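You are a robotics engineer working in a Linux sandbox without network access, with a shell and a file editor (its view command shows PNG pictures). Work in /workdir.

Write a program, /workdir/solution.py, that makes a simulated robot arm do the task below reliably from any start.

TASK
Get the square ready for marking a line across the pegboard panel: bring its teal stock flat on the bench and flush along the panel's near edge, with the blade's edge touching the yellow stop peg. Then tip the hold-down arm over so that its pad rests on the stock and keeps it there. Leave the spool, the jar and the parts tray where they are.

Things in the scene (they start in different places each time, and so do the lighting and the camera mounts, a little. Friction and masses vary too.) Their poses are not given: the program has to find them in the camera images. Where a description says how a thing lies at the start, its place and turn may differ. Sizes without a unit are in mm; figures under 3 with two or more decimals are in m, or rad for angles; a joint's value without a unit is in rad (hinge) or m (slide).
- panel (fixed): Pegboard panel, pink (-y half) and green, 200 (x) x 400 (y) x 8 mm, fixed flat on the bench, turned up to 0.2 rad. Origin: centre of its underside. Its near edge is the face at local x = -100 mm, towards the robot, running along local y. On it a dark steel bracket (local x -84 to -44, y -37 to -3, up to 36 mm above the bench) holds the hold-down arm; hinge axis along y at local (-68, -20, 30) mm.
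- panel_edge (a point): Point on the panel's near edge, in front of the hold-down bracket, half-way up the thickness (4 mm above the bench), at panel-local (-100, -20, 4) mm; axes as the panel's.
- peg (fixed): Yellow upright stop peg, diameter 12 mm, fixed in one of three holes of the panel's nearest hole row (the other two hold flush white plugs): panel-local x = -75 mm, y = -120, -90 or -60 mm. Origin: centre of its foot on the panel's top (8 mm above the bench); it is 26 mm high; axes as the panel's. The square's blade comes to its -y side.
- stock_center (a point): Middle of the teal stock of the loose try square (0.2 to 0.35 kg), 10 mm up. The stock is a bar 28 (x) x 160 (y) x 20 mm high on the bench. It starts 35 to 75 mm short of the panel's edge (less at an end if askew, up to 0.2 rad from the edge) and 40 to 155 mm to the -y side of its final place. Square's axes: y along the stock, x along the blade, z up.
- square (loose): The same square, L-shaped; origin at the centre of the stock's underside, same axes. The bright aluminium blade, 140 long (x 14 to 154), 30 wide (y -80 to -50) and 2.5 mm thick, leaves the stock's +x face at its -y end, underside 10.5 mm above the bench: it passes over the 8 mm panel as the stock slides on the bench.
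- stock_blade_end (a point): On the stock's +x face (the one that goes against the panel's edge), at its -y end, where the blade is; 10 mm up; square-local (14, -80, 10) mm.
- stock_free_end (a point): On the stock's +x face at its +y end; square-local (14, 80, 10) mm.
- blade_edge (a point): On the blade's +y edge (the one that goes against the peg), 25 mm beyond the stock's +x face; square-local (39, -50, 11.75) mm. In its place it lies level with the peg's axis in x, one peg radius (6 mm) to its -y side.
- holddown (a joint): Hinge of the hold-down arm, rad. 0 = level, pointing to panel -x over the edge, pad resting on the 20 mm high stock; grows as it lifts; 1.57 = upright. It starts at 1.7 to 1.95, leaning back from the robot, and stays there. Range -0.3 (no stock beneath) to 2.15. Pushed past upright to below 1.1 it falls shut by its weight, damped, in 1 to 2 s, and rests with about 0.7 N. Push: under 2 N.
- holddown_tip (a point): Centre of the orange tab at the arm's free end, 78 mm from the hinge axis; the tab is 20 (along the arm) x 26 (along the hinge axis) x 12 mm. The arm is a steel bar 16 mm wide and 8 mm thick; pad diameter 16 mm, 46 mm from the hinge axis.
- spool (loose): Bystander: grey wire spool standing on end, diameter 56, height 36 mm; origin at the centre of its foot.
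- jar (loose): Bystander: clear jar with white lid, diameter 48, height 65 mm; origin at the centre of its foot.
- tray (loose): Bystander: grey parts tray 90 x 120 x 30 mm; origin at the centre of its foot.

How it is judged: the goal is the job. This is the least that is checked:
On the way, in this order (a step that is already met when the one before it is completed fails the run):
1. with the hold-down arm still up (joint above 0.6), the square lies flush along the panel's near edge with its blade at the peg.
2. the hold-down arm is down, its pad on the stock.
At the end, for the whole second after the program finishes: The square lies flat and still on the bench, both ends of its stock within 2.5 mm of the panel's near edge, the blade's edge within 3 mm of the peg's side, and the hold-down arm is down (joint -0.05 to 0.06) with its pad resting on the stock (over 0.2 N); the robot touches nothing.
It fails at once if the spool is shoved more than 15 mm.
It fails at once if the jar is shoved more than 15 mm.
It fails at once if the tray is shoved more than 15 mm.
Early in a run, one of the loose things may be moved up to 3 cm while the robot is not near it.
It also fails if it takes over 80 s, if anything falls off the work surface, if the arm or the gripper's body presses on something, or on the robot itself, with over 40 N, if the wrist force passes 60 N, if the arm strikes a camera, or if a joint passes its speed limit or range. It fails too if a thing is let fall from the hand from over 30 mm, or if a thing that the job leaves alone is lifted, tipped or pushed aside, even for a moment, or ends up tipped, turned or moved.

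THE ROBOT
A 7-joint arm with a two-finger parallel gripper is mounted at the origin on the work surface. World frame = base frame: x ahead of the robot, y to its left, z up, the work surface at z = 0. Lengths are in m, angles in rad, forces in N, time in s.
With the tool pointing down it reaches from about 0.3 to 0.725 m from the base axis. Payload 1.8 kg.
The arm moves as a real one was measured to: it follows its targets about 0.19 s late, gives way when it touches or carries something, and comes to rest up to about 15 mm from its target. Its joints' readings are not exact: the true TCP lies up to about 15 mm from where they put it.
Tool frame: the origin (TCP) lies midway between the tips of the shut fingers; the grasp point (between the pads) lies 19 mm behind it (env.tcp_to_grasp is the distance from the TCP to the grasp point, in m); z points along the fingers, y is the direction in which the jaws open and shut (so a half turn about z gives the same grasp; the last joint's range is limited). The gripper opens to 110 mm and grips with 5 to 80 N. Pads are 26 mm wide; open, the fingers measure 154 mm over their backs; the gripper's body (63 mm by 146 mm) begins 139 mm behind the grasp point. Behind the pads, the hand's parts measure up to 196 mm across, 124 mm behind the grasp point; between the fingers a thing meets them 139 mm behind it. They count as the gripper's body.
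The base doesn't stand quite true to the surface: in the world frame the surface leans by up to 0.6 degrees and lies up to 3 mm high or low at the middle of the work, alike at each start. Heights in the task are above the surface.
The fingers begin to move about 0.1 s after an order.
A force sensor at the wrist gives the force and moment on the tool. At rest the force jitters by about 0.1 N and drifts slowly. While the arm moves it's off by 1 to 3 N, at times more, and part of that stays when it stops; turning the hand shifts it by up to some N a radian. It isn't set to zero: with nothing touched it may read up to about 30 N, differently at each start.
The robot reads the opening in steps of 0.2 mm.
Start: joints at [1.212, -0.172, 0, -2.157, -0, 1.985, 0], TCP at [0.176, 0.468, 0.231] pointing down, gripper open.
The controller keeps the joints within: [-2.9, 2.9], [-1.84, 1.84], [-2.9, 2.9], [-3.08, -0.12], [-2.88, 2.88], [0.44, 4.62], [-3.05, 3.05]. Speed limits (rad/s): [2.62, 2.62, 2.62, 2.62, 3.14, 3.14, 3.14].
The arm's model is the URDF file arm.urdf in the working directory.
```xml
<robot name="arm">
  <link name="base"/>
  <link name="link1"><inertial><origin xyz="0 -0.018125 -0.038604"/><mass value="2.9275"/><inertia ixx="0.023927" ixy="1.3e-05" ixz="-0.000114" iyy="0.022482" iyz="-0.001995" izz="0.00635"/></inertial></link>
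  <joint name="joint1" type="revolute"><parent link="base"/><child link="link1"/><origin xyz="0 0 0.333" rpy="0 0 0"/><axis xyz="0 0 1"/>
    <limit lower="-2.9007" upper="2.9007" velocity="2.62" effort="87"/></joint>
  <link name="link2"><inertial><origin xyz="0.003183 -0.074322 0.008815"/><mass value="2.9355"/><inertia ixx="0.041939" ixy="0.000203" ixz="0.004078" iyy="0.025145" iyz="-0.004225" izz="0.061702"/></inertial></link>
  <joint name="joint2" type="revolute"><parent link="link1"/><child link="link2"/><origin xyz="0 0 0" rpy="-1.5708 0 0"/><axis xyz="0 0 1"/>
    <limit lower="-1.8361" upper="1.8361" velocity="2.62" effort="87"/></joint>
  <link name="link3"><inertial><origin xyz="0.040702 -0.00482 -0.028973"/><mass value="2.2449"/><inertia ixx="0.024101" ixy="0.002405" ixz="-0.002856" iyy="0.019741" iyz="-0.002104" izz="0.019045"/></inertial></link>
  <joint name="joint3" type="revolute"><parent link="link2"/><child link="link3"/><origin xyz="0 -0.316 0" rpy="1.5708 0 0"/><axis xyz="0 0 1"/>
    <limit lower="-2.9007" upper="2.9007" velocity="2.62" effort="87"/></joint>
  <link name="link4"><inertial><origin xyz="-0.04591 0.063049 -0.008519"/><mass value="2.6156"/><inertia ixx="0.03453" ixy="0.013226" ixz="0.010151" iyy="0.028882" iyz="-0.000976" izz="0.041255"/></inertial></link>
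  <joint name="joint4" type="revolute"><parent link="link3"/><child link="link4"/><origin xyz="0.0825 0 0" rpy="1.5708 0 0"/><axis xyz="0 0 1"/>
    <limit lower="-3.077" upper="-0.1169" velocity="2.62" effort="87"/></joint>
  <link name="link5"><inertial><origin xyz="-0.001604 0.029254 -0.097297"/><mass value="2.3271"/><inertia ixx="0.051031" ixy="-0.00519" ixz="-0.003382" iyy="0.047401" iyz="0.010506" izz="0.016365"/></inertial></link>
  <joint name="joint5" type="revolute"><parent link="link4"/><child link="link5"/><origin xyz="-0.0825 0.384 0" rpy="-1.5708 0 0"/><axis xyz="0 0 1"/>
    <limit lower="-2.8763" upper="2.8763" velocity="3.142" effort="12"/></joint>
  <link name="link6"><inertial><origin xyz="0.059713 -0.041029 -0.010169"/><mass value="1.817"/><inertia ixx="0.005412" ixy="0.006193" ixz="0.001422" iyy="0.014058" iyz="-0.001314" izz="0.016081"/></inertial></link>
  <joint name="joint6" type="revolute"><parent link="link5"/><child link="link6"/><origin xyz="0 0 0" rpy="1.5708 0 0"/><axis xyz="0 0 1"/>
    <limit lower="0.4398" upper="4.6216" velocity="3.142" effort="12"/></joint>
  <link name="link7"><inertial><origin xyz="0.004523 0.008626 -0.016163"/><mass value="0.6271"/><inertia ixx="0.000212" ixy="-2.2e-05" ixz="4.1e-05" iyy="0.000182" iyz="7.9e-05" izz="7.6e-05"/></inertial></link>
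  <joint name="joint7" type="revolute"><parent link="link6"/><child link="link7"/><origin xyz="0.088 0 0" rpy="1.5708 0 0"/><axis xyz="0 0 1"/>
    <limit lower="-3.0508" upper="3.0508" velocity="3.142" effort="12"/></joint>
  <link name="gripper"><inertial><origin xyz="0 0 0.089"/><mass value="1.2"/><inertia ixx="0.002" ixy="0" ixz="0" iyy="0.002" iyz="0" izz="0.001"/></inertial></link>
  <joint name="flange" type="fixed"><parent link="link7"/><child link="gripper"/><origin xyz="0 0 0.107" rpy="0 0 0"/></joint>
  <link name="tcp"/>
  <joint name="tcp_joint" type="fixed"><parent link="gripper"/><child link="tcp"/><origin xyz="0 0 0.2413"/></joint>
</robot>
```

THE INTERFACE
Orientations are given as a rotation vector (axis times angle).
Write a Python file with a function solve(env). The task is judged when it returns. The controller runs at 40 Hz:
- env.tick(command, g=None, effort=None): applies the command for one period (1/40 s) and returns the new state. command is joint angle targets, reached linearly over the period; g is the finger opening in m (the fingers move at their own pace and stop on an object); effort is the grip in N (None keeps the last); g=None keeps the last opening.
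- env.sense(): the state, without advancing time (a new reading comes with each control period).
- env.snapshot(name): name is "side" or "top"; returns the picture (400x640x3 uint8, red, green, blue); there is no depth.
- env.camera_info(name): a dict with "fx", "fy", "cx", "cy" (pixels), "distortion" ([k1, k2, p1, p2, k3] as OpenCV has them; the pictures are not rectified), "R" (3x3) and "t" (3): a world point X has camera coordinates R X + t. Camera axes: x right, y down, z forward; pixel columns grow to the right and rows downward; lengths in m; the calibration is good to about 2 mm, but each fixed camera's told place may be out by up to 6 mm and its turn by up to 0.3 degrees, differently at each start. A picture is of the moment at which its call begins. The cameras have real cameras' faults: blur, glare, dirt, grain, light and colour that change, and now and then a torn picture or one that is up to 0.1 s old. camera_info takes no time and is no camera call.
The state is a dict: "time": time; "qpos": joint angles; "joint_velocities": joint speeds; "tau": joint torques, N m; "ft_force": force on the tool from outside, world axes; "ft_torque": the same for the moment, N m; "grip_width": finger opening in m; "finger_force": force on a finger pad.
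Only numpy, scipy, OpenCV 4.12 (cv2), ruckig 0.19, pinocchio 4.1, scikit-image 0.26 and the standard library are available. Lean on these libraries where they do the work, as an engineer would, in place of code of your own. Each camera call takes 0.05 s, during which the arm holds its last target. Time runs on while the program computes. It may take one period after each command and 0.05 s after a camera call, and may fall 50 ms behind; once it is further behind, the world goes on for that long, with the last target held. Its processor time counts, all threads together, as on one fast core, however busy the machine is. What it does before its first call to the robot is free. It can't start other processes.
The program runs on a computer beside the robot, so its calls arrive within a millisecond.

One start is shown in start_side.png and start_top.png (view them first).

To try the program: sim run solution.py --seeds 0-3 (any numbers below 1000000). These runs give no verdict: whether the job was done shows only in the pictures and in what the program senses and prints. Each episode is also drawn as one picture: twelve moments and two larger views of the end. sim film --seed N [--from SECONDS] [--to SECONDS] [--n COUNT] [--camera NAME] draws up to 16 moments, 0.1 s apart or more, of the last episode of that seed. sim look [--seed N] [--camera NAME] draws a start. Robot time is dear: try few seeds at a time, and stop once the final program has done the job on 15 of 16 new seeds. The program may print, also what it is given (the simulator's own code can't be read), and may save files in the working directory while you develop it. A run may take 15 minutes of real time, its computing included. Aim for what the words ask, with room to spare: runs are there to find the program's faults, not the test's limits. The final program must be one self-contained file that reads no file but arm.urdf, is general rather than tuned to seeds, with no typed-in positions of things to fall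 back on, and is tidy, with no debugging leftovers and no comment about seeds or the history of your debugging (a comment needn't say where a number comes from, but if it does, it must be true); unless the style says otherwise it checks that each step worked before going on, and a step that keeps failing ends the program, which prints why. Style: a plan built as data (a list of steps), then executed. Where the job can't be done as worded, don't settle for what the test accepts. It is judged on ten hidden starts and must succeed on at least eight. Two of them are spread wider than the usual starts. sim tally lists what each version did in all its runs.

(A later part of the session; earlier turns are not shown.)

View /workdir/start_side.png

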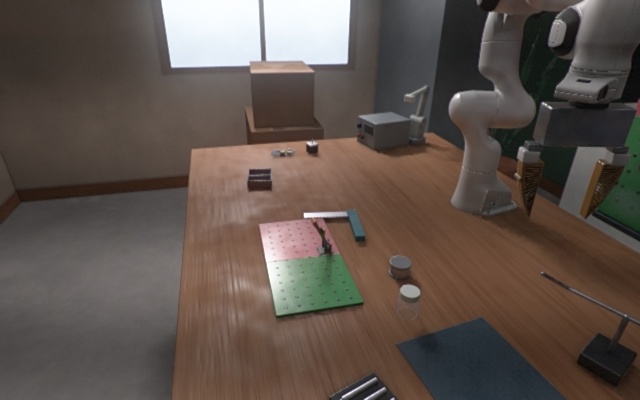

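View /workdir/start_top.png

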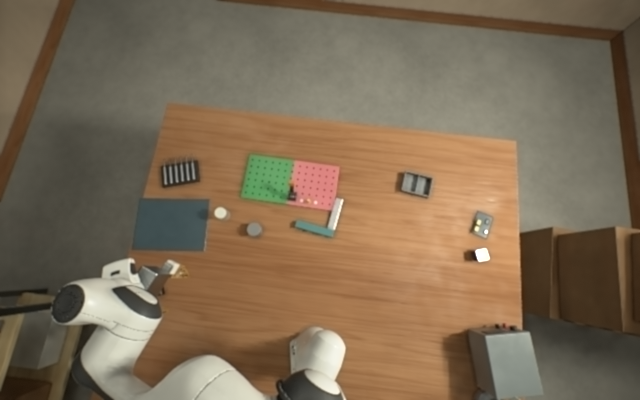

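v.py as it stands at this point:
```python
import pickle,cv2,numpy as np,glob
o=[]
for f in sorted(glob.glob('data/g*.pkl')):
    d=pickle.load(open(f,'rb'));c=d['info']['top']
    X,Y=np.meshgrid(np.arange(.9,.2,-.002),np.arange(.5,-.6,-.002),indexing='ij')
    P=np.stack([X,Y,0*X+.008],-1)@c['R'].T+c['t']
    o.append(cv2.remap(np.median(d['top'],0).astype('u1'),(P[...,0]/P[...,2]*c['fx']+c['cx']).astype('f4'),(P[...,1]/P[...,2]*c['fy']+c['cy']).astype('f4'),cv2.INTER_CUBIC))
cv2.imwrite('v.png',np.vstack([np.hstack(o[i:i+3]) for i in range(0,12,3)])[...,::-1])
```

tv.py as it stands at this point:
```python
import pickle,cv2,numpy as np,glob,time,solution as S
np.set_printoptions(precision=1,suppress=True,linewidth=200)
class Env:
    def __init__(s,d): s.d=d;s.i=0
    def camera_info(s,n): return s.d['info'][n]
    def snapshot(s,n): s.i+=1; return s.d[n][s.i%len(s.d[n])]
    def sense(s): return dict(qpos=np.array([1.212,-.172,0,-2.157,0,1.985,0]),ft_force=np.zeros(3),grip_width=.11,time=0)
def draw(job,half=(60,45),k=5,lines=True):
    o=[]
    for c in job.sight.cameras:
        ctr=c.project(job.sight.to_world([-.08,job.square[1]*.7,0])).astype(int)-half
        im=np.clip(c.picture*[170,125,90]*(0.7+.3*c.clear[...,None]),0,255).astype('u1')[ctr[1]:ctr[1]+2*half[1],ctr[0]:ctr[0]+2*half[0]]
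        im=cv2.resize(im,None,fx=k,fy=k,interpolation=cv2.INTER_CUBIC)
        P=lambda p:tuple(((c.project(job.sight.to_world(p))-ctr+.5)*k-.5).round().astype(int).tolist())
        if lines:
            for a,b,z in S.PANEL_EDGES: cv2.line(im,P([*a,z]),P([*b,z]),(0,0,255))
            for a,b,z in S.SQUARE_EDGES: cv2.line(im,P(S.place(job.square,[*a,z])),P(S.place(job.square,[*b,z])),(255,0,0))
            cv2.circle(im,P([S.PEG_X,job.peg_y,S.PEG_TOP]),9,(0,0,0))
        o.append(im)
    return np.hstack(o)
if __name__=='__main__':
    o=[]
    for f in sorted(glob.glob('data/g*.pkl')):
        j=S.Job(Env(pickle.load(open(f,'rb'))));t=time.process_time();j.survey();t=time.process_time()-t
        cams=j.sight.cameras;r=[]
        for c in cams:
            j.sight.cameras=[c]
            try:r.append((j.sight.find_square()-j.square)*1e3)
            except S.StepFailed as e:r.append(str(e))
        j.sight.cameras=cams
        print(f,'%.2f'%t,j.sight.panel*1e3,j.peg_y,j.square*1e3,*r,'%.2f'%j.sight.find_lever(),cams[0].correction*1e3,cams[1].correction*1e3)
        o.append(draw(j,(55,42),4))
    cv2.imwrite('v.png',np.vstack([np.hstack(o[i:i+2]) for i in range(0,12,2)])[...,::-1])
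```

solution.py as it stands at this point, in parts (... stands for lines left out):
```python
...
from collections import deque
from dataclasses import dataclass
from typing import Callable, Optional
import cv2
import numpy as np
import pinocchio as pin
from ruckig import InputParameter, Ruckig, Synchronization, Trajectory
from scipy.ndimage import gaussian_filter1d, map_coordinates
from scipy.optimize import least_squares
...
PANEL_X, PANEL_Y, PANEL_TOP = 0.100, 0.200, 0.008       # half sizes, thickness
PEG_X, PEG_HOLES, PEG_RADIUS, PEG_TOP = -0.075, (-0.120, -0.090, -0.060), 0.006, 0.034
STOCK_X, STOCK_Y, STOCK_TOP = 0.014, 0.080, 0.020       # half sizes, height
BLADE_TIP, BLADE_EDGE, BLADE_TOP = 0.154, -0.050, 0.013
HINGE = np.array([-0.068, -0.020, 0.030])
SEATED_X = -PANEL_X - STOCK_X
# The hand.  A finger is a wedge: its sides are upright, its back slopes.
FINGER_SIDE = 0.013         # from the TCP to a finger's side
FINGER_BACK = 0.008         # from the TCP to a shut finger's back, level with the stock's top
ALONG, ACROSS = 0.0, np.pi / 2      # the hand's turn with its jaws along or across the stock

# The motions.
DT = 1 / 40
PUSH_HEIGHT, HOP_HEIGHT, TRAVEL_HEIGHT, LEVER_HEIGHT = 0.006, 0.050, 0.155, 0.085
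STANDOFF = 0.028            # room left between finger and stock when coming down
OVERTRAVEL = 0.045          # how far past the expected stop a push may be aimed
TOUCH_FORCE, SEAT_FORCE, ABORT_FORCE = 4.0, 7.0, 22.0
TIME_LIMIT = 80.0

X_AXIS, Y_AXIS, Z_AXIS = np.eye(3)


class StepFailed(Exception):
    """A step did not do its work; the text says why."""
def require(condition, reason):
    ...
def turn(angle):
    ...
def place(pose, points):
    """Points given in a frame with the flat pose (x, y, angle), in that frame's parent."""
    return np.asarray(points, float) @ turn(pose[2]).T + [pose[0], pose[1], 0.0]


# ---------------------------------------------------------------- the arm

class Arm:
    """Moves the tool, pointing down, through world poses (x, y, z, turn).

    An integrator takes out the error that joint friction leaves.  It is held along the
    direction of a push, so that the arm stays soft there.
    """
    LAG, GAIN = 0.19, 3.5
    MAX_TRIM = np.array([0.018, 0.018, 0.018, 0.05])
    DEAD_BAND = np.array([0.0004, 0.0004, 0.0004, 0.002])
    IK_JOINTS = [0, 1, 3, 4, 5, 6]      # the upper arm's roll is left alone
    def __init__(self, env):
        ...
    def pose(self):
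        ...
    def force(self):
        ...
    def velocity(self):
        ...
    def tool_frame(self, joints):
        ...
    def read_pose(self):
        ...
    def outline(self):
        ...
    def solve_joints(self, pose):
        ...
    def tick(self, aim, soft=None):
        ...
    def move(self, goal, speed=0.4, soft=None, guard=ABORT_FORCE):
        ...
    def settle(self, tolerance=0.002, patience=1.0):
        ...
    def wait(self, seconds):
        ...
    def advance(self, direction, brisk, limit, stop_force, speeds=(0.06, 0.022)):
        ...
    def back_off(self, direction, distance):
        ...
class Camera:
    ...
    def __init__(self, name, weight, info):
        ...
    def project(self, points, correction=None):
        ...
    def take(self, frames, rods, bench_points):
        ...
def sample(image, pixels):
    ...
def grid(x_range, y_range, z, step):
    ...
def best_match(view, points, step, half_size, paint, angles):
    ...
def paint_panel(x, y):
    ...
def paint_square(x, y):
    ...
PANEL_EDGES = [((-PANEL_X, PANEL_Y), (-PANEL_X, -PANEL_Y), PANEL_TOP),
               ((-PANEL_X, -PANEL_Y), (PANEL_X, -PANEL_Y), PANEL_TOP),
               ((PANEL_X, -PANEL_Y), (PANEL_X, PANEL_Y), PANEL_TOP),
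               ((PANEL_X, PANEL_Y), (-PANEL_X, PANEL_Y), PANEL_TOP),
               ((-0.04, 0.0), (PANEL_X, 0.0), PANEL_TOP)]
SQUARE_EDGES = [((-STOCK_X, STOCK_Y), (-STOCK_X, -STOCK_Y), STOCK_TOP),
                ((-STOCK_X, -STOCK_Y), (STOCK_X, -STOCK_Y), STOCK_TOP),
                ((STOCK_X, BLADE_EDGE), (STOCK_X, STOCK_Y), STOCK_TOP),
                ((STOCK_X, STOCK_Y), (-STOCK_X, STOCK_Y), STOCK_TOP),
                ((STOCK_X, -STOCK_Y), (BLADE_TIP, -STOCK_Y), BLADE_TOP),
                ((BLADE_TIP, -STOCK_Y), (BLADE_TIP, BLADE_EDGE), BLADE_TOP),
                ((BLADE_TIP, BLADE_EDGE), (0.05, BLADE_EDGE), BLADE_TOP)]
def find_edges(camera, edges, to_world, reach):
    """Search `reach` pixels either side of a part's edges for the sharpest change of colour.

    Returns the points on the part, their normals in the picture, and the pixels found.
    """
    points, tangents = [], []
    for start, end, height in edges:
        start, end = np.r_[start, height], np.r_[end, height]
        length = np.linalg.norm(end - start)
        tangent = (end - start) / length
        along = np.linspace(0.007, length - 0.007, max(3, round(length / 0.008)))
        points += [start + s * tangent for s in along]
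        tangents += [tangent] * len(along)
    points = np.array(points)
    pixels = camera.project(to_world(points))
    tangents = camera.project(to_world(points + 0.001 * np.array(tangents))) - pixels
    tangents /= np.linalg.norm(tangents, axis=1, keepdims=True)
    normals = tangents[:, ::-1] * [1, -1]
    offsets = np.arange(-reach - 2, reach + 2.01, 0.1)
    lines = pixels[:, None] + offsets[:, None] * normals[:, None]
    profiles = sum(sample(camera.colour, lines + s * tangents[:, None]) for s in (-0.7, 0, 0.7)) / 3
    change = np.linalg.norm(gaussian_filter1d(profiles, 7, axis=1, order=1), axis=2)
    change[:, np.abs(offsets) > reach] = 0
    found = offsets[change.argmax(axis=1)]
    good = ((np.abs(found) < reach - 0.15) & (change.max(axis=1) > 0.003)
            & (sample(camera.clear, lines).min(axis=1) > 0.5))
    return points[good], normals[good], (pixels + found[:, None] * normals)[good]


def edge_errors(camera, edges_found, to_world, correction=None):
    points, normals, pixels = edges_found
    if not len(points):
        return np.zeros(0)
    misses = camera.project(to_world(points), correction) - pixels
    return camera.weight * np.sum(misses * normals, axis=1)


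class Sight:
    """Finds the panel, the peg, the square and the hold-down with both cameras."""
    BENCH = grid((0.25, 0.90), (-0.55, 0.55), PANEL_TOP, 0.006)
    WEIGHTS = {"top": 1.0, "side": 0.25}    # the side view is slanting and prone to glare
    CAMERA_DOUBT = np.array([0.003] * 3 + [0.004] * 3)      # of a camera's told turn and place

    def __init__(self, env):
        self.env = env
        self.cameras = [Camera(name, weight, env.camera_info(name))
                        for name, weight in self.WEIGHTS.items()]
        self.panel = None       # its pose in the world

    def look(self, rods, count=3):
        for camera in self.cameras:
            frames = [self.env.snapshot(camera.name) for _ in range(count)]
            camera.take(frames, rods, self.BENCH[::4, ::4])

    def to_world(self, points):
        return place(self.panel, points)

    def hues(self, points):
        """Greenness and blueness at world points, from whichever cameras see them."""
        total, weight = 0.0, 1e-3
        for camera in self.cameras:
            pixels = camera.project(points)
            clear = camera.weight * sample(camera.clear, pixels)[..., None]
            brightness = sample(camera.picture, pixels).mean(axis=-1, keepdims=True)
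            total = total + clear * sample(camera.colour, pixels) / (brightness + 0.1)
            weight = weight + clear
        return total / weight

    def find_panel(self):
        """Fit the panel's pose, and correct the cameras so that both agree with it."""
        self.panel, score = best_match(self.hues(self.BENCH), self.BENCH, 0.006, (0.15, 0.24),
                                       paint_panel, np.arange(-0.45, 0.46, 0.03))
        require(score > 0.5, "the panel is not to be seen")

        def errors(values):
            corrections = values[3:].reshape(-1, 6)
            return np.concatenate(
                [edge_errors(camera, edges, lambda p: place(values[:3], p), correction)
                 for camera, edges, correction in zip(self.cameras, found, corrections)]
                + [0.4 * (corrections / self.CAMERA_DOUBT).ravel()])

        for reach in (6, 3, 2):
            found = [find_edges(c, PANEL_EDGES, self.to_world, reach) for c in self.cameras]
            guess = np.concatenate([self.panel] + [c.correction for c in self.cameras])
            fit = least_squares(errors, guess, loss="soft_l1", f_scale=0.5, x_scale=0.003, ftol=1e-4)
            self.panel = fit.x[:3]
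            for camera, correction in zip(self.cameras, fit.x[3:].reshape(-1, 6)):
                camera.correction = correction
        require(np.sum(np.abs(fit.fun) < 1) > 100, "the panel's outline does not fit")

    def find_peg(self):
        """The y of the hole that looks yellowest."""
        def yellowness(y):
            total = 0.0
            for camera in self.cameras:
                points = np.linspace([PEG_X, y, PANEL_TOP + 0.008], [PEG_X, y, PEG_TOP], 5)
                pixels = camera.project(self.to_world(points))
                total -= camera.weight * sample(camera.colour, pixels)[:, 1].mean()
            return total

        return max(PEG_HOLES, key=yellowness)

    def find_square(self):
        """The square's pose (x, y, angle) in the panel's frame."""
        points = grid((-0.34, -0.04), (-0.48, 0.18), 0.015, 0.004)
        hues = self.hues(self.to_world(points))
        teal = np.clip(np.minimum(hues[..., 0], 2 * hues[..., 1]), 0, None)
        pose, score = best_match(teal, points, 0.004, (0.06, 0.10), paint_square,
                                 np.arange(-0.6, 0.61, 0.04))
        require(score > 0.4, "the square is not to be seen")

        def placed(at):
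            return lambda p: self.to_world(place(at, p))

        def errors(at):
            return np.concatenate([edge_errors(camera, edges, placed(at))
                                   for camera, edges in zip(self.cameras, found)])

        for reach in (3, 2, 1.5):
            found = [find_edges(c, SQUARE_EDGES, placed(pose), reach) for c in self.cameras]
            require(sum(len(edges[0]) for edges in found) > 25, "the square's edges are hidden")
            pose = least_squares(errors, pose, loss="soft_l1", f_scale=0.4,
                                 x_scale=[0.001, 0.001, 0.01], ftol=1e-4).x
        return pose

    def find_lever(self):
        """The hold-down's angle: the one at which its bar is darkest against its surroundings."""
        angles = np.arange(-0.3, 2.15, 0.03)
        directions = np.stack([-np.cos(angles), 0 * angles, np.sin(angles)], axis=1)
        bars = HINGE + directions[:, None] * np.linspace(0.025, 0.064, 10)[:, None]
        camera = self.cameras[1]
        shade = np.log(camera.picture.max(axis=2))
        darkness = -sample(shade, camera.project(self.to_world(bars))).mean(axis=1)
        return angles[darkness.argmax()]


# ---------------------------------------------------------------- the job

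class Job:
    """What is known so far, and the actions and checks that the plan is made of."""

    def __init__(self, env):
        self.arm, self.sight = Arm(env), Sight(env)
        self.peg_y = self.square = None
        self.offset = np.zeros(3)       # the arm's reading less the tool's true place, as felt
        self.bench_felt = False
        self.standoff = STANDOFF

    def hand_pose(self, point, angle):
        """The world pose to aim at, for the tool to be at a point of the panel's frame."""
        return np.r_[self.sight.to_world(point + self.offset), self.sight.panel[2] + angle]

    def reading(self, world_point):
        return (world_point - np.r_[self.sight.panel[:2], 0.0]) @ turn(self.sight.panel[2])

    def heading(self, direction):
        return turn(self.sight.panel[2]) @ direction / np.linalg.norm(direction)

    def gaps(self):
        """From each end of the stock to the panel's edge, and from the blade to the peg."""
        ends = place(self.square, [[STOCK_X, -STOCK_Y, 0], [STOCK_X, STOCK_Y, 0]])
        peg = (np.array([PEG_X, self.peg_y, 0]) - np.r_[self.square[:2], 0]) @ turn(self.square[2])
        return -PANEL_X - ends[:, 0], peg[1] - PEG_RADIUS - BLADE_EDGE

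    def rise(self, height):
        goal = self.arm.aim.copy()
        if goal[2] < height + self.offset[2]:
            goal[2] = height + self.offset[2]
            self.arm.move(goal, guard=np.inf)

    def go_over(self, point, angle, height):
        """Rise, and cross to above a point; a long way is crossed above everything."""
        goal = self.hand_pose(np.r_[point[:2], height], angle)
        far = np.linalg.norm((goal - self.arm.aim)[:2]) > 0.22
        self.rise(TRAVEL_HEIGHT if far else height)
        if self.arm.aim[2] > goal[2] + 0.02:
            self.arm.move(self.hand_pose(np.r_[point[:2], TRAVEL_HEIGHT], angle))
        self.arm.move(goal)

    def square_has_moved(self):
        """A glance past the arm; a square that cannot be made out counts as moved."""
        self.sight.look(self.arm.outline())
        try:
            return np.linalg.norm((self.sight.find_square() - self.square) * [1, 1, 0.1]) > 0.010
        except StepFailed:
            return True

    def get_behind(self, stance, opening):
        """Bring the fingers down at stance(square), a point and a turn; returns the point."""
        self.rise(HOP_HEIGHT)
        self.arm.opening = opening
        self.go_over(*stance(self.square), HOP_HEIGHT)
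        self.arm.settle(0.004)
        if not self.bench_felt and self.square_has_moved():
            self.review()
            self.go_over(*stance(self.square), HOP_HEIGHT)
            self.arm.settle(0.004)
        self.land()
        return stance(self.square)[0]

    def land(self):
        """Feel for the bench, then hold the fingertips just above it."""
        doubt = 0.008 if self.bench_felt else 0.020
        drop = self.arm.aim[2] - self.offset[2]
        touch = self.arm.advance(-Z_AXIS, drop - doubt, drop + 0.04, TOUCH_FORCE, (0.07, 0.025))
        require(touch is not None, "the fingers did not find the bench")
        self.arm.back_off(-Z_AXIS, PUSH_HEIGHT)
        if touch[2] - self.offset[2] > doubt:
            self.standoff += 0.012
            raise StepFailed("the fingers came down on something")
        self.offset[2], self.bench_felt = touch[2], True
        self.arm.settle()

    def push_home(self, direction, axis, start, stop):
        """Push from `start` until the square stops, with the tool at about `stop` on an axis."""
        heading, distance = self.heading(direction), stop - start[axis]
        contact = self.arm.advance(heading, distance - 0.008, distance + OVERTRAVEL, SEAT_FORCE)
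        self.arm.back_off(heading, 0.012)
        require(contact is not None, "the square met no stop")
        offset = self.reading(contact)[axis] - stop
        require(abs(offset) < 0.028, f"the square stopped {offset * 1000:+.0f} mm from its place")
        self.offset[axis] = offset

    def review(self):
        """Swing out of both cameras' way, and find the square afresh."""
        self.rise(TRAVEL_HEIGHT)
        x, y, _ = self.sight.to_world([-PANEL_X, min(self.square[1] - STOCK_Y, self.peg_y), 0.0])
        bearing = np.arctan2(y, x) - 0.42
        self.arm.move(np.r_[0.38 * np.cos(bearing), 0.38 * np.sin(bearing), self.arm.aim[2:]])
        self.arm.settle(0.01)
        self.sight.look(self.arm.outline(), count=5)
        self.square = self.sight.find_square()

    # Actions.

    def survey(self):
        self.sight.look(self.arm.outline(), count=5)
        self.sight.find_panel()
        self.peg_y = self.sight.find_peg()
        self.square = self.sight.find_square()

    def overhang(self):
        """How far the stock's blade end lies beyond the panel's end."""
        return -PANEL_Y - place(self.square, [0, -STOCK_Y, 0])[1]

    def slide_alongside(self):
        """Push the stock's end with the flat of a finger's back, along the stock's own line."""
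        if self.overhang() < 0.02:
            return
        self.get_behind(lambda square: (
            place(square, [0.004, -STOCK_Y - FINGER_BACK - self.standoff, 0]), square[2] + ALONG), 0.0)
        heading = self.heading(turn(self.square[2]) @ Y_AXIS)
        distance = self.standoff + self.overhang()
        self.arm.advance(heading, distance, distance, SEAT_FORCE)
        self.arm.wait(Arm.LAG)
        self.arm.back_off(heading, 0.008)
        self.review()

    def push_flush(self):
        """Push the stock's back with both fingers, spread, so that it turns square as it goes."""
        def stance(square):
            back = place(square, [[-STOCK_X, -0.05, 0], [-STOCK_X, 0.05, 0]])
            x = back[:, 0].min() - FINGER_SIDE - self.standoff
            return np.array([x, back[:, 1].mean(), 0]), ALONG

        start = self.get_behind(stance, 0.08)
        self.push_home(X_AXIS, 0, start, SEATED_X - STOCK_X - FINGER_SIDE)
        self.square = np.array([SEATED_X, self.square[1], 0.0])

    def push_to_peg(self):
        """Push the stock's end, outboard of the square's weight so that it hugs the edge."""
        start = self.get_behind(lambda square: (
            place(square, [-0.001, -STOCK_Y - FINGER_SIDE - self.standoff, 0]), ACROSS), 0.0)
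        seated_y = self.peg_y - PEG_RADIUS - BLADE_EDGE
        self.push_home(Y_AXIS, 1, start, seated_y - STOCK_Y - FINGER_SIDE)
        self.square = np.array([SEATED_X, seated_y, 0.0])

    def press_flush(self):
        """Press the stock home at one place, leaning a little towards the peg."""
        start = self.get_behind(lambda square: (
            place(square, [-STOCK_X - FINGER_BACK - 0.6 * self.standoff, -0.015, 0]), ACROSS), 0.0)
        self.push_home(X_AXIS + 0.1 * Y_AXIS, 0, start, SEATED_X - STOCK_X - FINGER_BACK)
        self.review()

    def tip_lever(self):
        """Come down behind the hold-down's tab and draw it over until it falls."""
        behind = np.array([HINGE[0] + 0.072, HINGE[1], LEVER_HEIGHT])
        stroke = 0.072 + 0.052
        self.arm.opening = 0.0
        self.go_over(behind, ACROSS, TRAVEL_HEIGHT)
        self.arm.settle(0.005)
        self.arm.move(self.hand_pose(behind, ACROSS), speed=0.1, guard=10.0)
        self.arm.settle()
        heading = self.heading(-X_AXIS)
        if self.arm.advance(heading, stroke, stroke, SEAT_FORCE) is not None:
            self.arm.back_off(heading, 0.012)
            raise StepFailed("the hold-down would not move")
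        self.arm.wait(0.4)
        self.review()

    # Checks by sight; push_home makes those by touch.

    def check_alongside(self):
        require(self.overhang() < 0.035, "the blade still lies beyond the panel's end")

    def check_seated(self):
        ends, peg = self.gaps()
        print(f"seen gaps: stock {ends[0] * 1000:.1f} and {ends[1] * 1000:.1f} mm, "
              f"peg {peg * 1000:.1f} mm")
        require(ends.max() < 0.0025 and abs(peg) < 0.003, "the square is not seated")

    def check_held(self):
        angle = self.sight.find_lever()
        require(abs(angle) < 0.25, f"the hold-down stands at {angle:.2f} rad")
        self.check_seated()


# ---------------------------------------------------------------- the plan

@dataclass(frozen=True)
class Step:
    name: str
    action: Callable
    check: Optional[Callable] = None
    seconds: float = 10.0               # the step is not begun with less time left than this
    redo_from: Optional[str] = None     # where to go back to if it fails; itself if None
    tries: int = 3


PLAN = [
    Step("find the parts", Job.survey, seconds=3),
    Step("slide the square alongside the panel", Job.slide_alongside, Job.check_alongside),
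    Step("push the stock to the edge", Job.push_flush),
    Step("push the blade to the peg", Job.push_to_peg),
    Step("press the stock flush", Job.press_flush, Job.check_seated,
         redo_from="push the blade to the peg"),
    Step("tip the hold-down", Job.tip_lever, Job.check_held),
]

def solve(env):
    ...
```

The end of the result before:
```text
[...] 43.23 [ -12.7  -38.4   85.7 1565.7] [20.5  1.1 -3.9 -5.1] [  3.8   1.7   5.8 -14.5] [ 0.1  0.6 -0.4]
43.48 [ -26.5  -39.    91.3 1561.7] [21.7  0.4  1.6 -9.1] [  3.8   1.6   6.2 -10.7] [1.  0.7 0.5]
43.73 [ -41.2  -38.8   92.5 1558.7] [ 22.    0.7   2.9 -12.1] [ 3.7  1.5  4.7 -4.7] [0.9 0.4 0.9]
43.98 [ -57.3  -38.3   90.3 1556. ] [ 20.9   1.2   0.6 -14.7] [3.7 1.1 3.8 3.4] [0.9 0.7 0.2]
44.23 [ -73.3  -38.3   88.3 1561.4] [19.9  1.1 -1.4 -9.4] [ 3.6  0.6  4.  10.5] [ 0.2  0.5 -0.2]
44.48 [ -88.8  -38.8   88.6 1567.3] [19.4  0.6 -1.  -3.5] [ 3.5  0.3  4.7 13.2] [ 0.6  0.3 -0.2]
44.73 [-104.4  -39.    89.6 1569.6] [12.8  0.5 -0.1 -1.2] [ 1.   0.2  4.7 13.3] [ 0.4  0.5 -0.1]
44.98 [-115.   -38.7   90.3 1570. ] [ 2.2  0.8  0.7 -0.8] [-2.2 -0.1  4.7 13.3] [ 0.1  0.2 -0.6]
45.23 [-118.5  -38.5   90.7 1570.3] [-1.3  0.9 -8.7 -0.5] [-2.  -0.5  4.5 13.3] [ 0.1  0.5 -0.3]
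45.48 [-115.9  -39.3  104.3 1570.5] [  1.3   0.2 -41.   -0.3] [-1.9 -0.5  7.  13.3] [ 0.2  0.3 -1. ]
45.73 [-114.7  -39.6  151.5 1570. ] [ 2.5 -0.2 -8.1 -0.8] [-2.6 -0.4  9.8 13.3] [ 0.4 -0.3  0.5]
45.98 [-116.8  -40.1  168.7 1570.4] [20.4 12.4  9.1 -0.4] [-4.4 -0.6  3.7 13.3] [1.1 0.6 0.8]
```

```bash
cd /workdir; cat > tb.py <<'E'
from tv import *
A=[]
for f in sorted(glob.glob('data/g*.pkl')):
    j=S.Job(Env(pickle.load(open(f,'rb'))));j.survey();p=j.sight.panel.copy();r=[];st=[]
    for c in j.sight.cameras:
        e=[]
        for ed in S.PANEL_EDGES:
            fo=S.find_edges(c,[ed],j.sight.to_world,2); e.append(np.median(S.edge_errors(c,fo,j.sight.to_world))/c.weight if len(fo[0]) else np.nan)
        st+=e
        fo=S.find_edges(c,S.PANEL_EDGES,j.sight.to_world,2)
        r+=list((S.least_squares(lambda v:S.edge_errors(c,fo,lambda q:S.place(v,q),np.zeros(6))/c.weight,p,loss='soft_l1',f_scale=.5).x-p)*1e3)
    print(np.array(r),np.array(st)*10);A.append(r+st)
print(np.nanmean(A,0),np.nanstd(A,0))
E
python tb.py
sed -i 's/LAG, GAIN = 0.19, 3.5/LAG, GAIN = 0.19, 2.5/; s/LEVER_HEIGHT = 0.006,/LEVER_HEIGHT = 0.008,/; s/abs(offset) < 0.028/abs(offset) < 0.035/; s/drop - doubt, drop + 0.04, TOUCH_FORCE, (0.07, 0.025))/drop - doubt - 0.004, drop + 0.04, TOUCH_FORCE)/' solution.py
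cat solution.py tail.txt > dev.py; sim run dev.py --seeds 3,4,11 || true
```

```text
[ 0.8 -4.1 -1.1 -3.5  3.8  0.4] [-1.   1.  -1.   0.  -3.5 -2.   8.  -2.   2.  -3. ]
[-4.1 -2.   1.1  2.9 -7.5 -0.7] [ 1.   0.   1.  -2.  -2.  -2.   2.   0.   0.  -1.5]
[-2.7 -4.9 -0.8 -1.   7.1  1.1] [-1.   1.  -1.   0.  -4.5 -3.   5.  -3.   3.  -5. ]
[-2.6 -7.6  0.9  2.  -0.1  0.2] [ 1.  1.  0. -1. -3. -1. 11. -1.  3. -1.]
[ -0.3 -11.4   3.2  -2.7  -6.8  -5.3] [ 0.   2.  -0.5 -1.  -5.  -4.   9.5 -3.5  3.  -3. ]
[-11.6  -1.    0.6  -3.8   8.3  -1.1] [-2.   1.  -1.   0.  -3.5 -4.   6.  -5.   3.   2. ]
[ -3.6 -12.1   1.5  -2.   -4.4  -4. ] [ 0.   2.  -1.  -1.  -3.5 -2.   7.  -2.   3.  -2. ]
[-5.4 -4.4  1.1 -0.6  4.3  1.1] [ -1.    2.5  -1.    0.   -4.    0.  -12.    1.    1.    7. ]
[-1.4 -5.1  0.5 -5.9 -5.7 -3.4] [-1.  3. -1.  0. -2. -1.  9. -2.  1. -1.]
[ 0.8 -7.8 -5.2  2.5  6.4 10.8] [ 0.  2.  0. -1. -6.  1.  0. -2.  0. -3.]
[-3.6 -8.5 -0.5 -2.5  4.   3.7] [-2.  3. -1.  0. -2. -1.  6. -2.  2. -2.]
[-12.3  -2.6   2.3   1.1  -2.8  -2.6] [-1.   2.  -0.5 -1.  -4.  -1.  16.   0.   0.  -3. ]
[-3.8 -5.9  0.3 -1.1  0.5  0.  -0.1  0.2 -0.1 -0.1 -0.4 -0.2  0.6 -0.2  0.2 -0.1] [4.1 3.4 2.  2.7 5.5 4.1 0.1 0.1 0.1 0.1 0.1 0.1 0.7 0.2 0.1 0.3]
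seed 3: ran (41.71 s, 0.43 s of it while the program computed)
  peaks (forces smoothed over 0.04 s; joint_speed as a share of its limit): {'wrist_N': 9.68, 'joint_speed': 0.57}
  printed:
       0.7 sq [-162.6 -133.3 -199.6]
    0.7 s, done: find the parts
    0.7 s, done: slide the square alongside the panel
       4.5 sq [-163.1 -139.5 -180.2]
       offset [3.4 0.  5.6]
    11.7 s, done: push the stock to the edge
       offset [  3.4 -13.1   6.4]
    20.3 s, done: push the blade to the peg
       offset [  5.2 -13.1   4.4]
       30.8 sq [-113.8  -16.6    1.1]
    seen gaps: stock -0.3 and -0.1 mm, peg 0.6 mm
    30.8 s, done: press the stock flush
       40.4 sq [-113.8  -16.6    1.4]
    seen gaps: stock -0.3 and -0.1 mm, peg 0.6 mm
    40.4 s, done: tip the hold-down
       log 1 peg -0.06
seed 4: ran (50.38 s, 0.47 s of it while the program computed)
  peaks (forces smoothed over 0.04 s; joint_speed as a share of its limit): {'wrist_N': 10.99, 'joint_speed': 0.59}
  printed:
       0.7 sq [-152.7 -160.5   76.8]
    0.7 s, done: find the parts
       4.6 sq [-152.4 -159.5   78.5]
       12.6 sq [-154.7 -116.    60.3]
    12.6 s, done: slide the square alongside the panel
       offset [-0.1  0.   4.6]
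    21.9 s, done: push the stock to the edge
       offset [-0.1 -3.6  5.5]
    29.6 s, done: push the blade to the peg
       offset [ 1.  -3.6  4.3]
       40.1 sq [-114.8  -75.7   -5.8]
    seen gaps: stock 1.3 and 0.3 mm, peg -0.1 mm
    40.1 s, done: press the stock flush
       49.1 sq [-115.1  -76.6    2.2]
    seen gaps: stock 0.9 and 1.3 mm, peg 0.5 mm
    49.1 s, done: tip the hold-down
       log 2 peg -0.12
seed 11: ran (50.0 s, 0.45 s of it while the program computed)
  peaks (forces smoothed over 0.04 s; joint_speed as a share of its limit): {'wrist_N': 9.67, 'joint_speed': 0.6}
  printed:
       0.7 sq [-156.7 -142.3 -125.4]
    0.7 s, done: find the parts
       4.3 sq [-154.4 -140.5  -72.4]
       11.6 sq [-152.3 -122.  -136.1]
    11.6 s, done: slide the square alongside the panel
       offset [3.4 0.  3.5]
    20.7 s, done: push the stock to the edge
       offset [ 3.4 -3.2  4.5]
    29.7 s, done: push the blade to the peg
       offset [ 4.4 -3.2  3.3]
       40.0 sq [-114.6  -14.    -4.2]
    seen gaps: stock 0.9 and 0.2 mm, peg -1.8 mm
    40.0 s, done: press the stock flush
       48.7 sq [-114.8  -17.5    0.8]
    seen gaps: stock 0.8 and 0.9 mm, peg 1.5 mm
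    48.7 s, done: tip the hold-down
       log 3 peg -0.06
seed 3 drawn, picture: /workdir/pics/film_17_3.png
seed 4 drawn, picture: /workdir/pics/film_17_4.png
seed 11 drawn, picture: /workdir/pics/film_17_11.png
3 run
```

```bash
cd /workdir; cat > tr.py <<'E'
from tv import *
import sys,io,contextlib
def load(n):
    d=pickle.load(open('data/r%03d.pkl'%n,'rb'));lk=d['looks']
    env=Env(dict(info=d['info'],top=lk[0][2],side=lk[1][2]));j=S.Job(env);j.survey()
    def at(k):
        for c,l in zip(j.sight.cameras,lk[2*k:][:2]): c.take(l[2],l[3],j.sight.BENCH[::4,::4])
        j.square=j.sight.find_square()
    return j,at,len(lk)//2
def raw(j,k=7):
    o=[]
    for c in j.sight.cameras:
        h=np.array([30,30]) if c.name=='top' else np.array([36,30])
        ctr=c.project(j.sight.to_world([-.07,-.06,0.02])).astype(int)-h
        im=c.picture[ctr[1]:ctr[1]+2*h[1],ctr[0]:ctr[0]+2*h[0]]*[170,135,110]
        lo,hi=np.percentile(im,[.2,99.8]);im=np.clip((im-lo)/(hi-lo)*255,0,255).astype('u1')
        o.append(cv2.resize(im,None,fx=k,fy=k,interpolation=cv2.INTER_CUBIC))
    return np.hstack(o)
if __name__=='__main__':
    rows=[]
    for n in map(int,sys.argv[1:]):
        j,at,m=load(n);r=[]
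        for k in (m-2,m-1):
            at(k);r.append(raw(j));cams=j.sight.cameras;g=[np.hstack(j.gaps())*1e3]
            for c in cams:
                j.sight.cameras=[c]
                try:j.square=j.sight.find_square();g.append(np.hstack(j.gaps())*1e3)
                except S.StepFailed as e:g.append(e)
            j.sight.cameras=cams;print(n,k,*g)
        rows.append(np.hstack(r))
    cv2.imwrite('v.png',np.vstack(rows)[...,::-1])
E
python tr.py 0 1 2 3
```

View /workdir/v.png

```text
0 3 [-0.6  0.2  0.2] [-0.5  0.3  0.2] [-1.6 -1.  -1.5]
0 4 [-0.4 -0.1 -0.1] [-0.2 -0.1 -0.1] [-1.6 -0.7 -1.3]
1 2 [-0.3 -0.1  0.6] [-0.  -0.2  0.5] [-2.4  0.7 -3. ]
1 3 [-0.3 -0.1  0.6] [-0.1  0.   0.6] [-2.4  0.6 -2.7]
2 3 [ 1.3  0.3 -0.1] [ 1.6  0.7 -0.1] [-3.3 -0.4  1.9]
2 4 [0.9 1.3 0.5] [1.4 1.3 0.3] [-3.9  2.1  2.6]
3 3 [ 0.9  0.2 -1.8] [ 1.   0.2 -1.8] the square is not to be seen
3 4 [0.8 0.9 1.5] [0.8 1.  1.6] the square's edges are hidden
```

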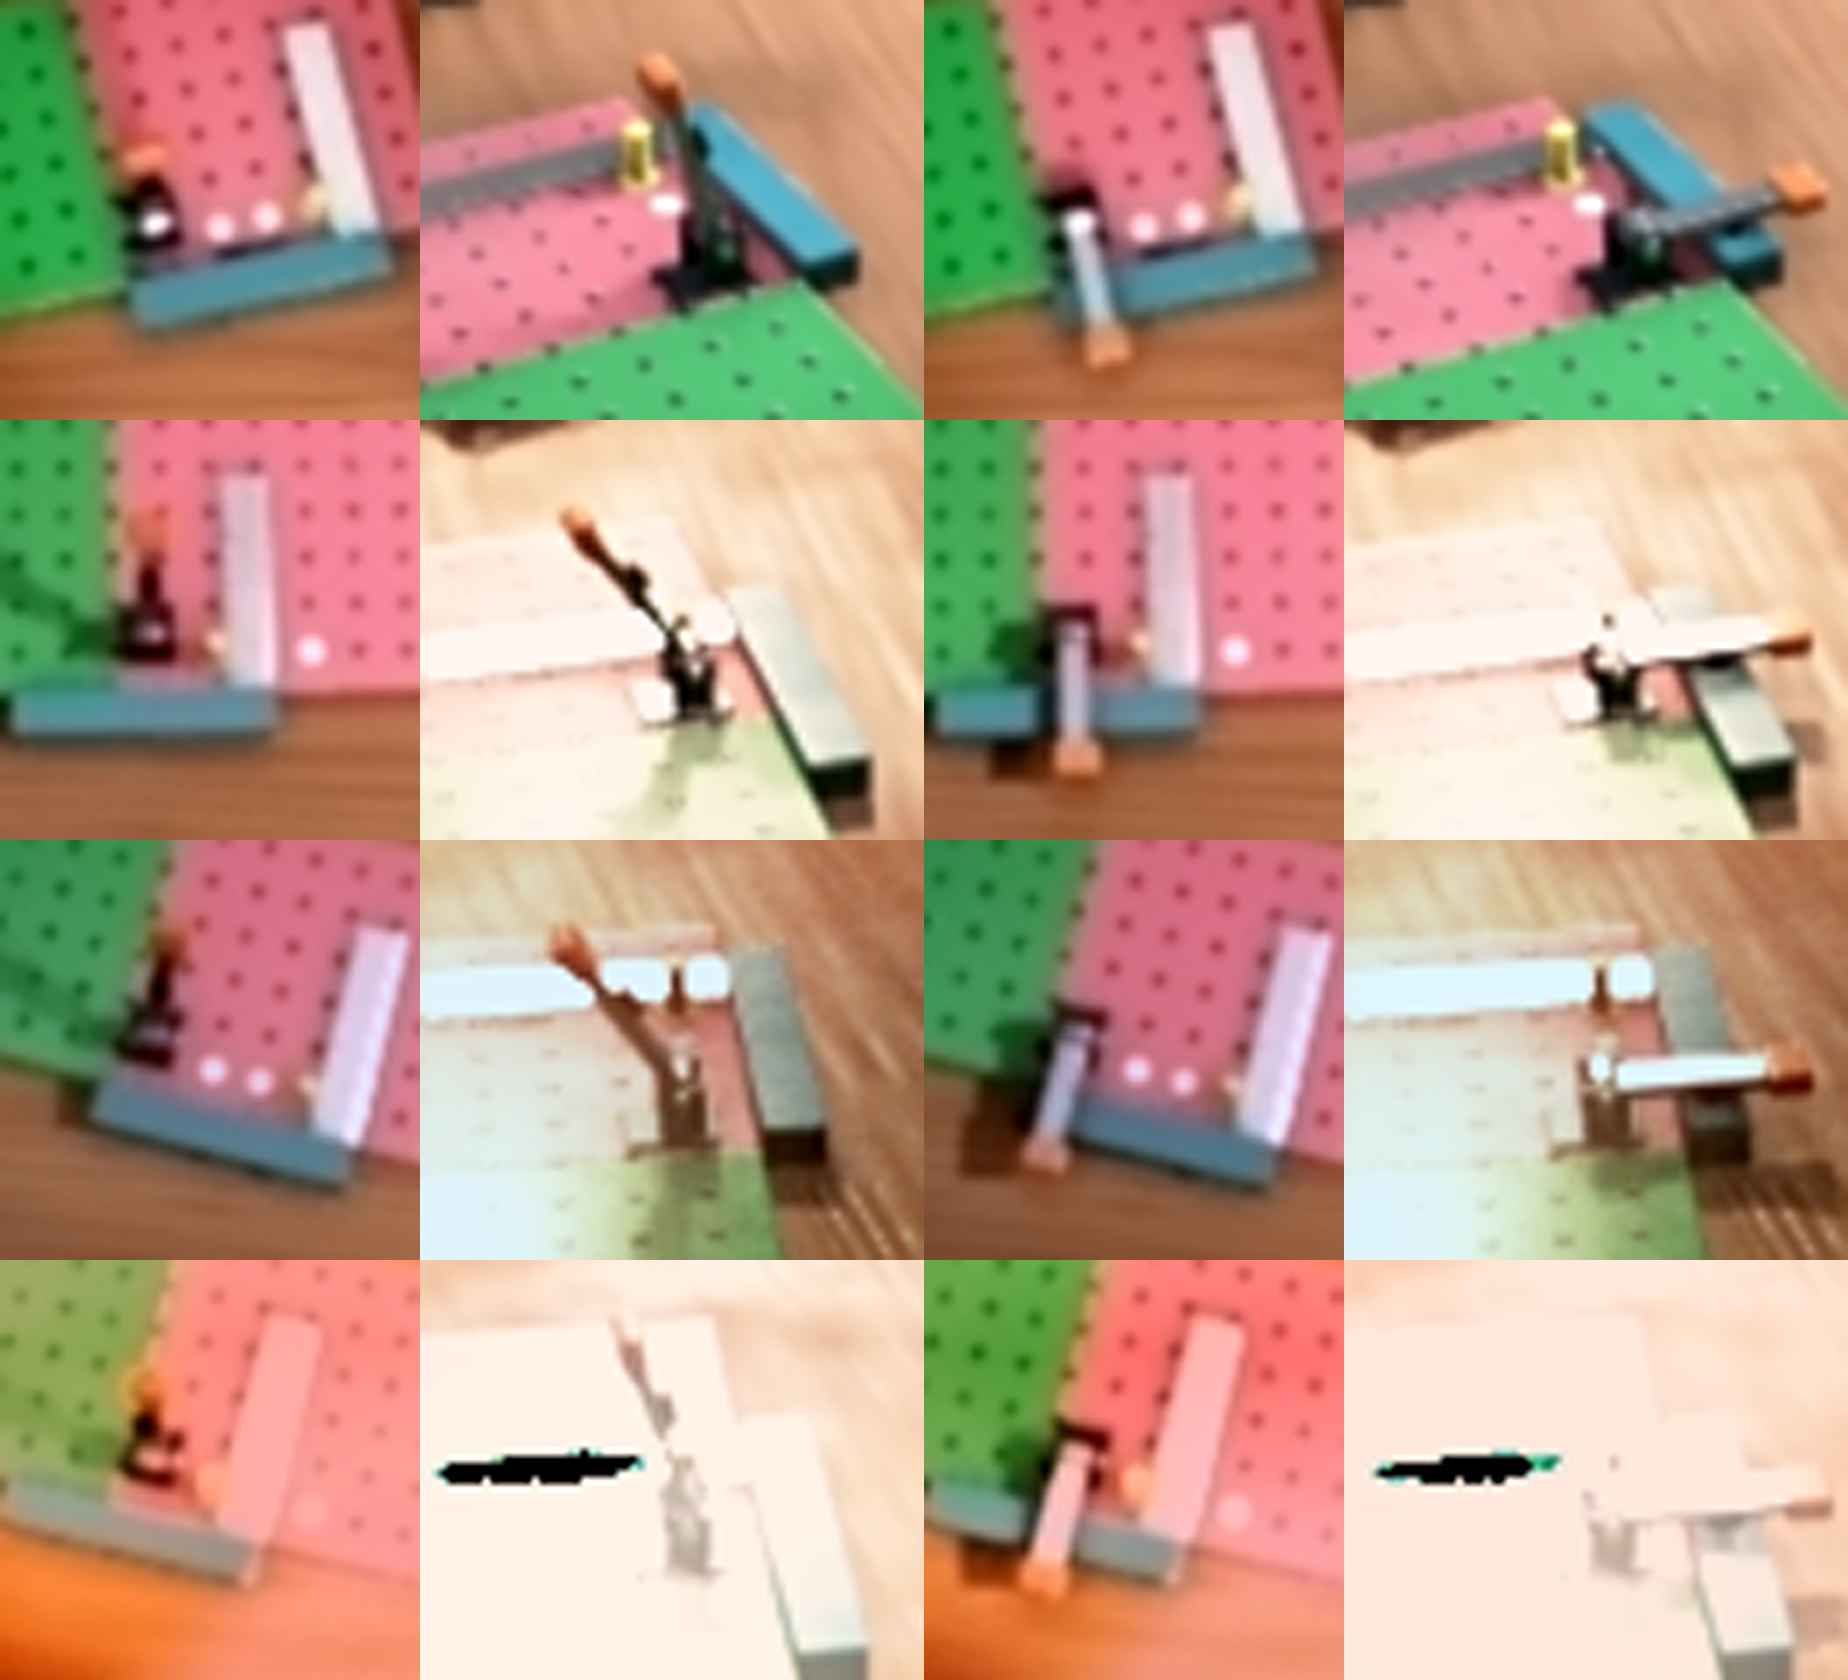

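```bash
cd /workdir; python - <<'E'
s=open('solution.py').read()
def rep(a,b,n=1):
    global s
    assert s.count(a)>=1,a
    s=s.replace(a,b)
def between(a,b,new):
    global s
    i=s.index(a);j=s.index(b,i);s=s[:i]+new+s[j:]
between("    def find_lever","# ---------------------------------------------------------------- the job",'''    def lever_site(self):
        """The top view of a strip where the shut hold-down lies, and of strips to either side."""
        sideways = np.array([0.0, -0.045, -0.030, 0.030, 0.045])
        bar = HINGE + 0.004 * Z_AXIS - np.linspace(0.034, 0.084, 14)[:, None] * X_AXIS
        top = self.cameras[0]
        return sample(top.picture, top.project(self.to_world(bar + sideways[:, None, None] * Y_AXIS)))

    def lever_is_down(self, site_before):
        """Whether the hold-down's own strip has changed much more than the ones beside it."""
        change = self.lever_site() - site_before
        change = np.linalg.norm(change - np.median(change[1:], axis=(0, 1)), axis=2)
        return change[0].mean() > 2.5 * np.median(change[1:]) + 0.04


''')
rep('''        angle = self.sight.find_lever()
        require(abs(angle) < 0.25, f"the hold-down stands at {angle:.2f} rad")
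        self.check_seated()
''','''        require(self.sight.lever_is_down(self.open_site), "the hold-down is not seen on the stock")
''')
rep("        self.peg_y = self.square = None\n","        self.peg_y = self.square = self.open_site = None\n")
rep("        behind = np.array([HINGE[0]","        if self.open_site is None:\n            self.open_site = self.sight.lever_site()\n        behind = np.array([HINGE[0]")
rep("require(ends.max() < 0.0025 and abs(peg) < 0.003,","require(all(-2 * SEEN_GAP < gap < SEEN_GAP for gap in [*ends, peg]),")
rep("STANDOFF = 0.028 ","STANDOFF = 0.032 ")
rep("TIME_LIMIT = 80.0","SEEN_GAP = 0.003            # a gap that looks this wide is more than the cameras' error\nTIME_LIMIT = 79.0")
rep("Job.push_to_peg),",'Job.push_to_peg, redo_from="push the stock to the edge"),')
rep("Job.check_held),\n",'Job.check_held),\n    Step("see that the square stayed seated", Job.review, Job.check_seated, seconds=2),\n')
rep("seconds: float = 10.0 ","seconds: float = 11.0 ")
rep("change.max(axis=1) > 0.003","change.max(axis=1) > 0.0015")
open('solution.py','w').write(s)
E
sed -i "s/,'%.2f'%j.sight.find_lever()//" tv.py
cat > tm.py <<'E'
from tr import *
np.set_printoptions(precision=2)
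def pegs(j):
    return np.array([sum(-c.weight*S.sample(c.colour,c.project(j.sight.to_world(np.linspace([S.PEG_X,y,.016],[S.PEG_X,y,S.PEG_TOP],5))))[:,1].mean() for c in j.sight.cameras) for y in S.PEG_HOLES])
if len(sys.argv)<2:
  for f in sorted(glob.glob('data/g*.pkl')):
    j=S.Job(Env(pickle.load(open(f,'rb'))));j.survey();print(f,pegs(j),j.square*1e3)
for n in map(int,sys.argv[1:]):
    j,at,m=load(n);p=pegs(j);at(m-3 if n>3 else m-2);g=np.hstack(j.gaps())*1e3;a=j.sight.lever_site();at(m-1);ch=j.sight.lever_site()-a
    ch=np.linalg.norm(ch-np.median(ch[1:],axis=(0,1)),axis=2);print(n,p,'lever %.3f %.3f'%(ch[0].mean(),np.median(ch[1:])),g,np.hstack(j.gaps())*1e3)
E
python tm.py; python tm.py 0 1 2 3
```

```text
data/g00.pkl [-0.43 -0.23 -0.39] [-168.14 -153.37 -186.36]
data/g01.pkl [-0.15 -0.53 -0.52] [-179.89 -156.32  -81.67]
data/g02.pkl [-0.71 -0.34 -0.54] [-162.35 -149.7   -64.27]
data/g03.pkl [-0.27 -0.17 -0.31] [-168.83 -133.79   22.64]
data/g04.pkl [-0.55 -0.52 -0.22] [-162.65 -133.25 -200.5 ]
data/g05.pkl [-0.27 -0.5  -0.56] [-152.52 -160.98   78.93]
data/g06.pkl [-0.64 -0.3  -0.58] [-181.95 -124.36   46.96]
data/g07.pkl [-0.56 -0.5  -0.2 ] [-165.   -117.35 -134.31]
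data/g08.pkl [-0.49 -0.16 -0.38] [-165.38 -138.52  166.3 ]
data/g09.pkl [-0.25 -0.42 -0.43] [-160.7  -154.13  -83.82]
data/g10.pkl [-0.5  -0.18 -0.47] [-183.5  -122.8   143.23]
data/g11.pkl [-0.35 -0.33 -0.16] [-156.68 -141.67 -122.62]
0 [-0.15 -0.53 -0.52] lever 0.529 0.014 [-0.59  0.19  0.16] [-0.37 -0.18 -0.11]
1 [-0.55 -0.52 -0.23] lever 0.646 0.036 [-0.28 -0.13  0.52] [-0.33 -0.04  0.59]
2 [-0.26 -0.47 -0.53] lever 0.816 0.105 [ 1.23  0.44 -0.04] [0.97 1.47 0.46]
3 [-0.37 -0.35 -0.19] lever 0.274 0.047 [ 0.39  0.38 -0.03] [0.61 0.85 1.67]
```

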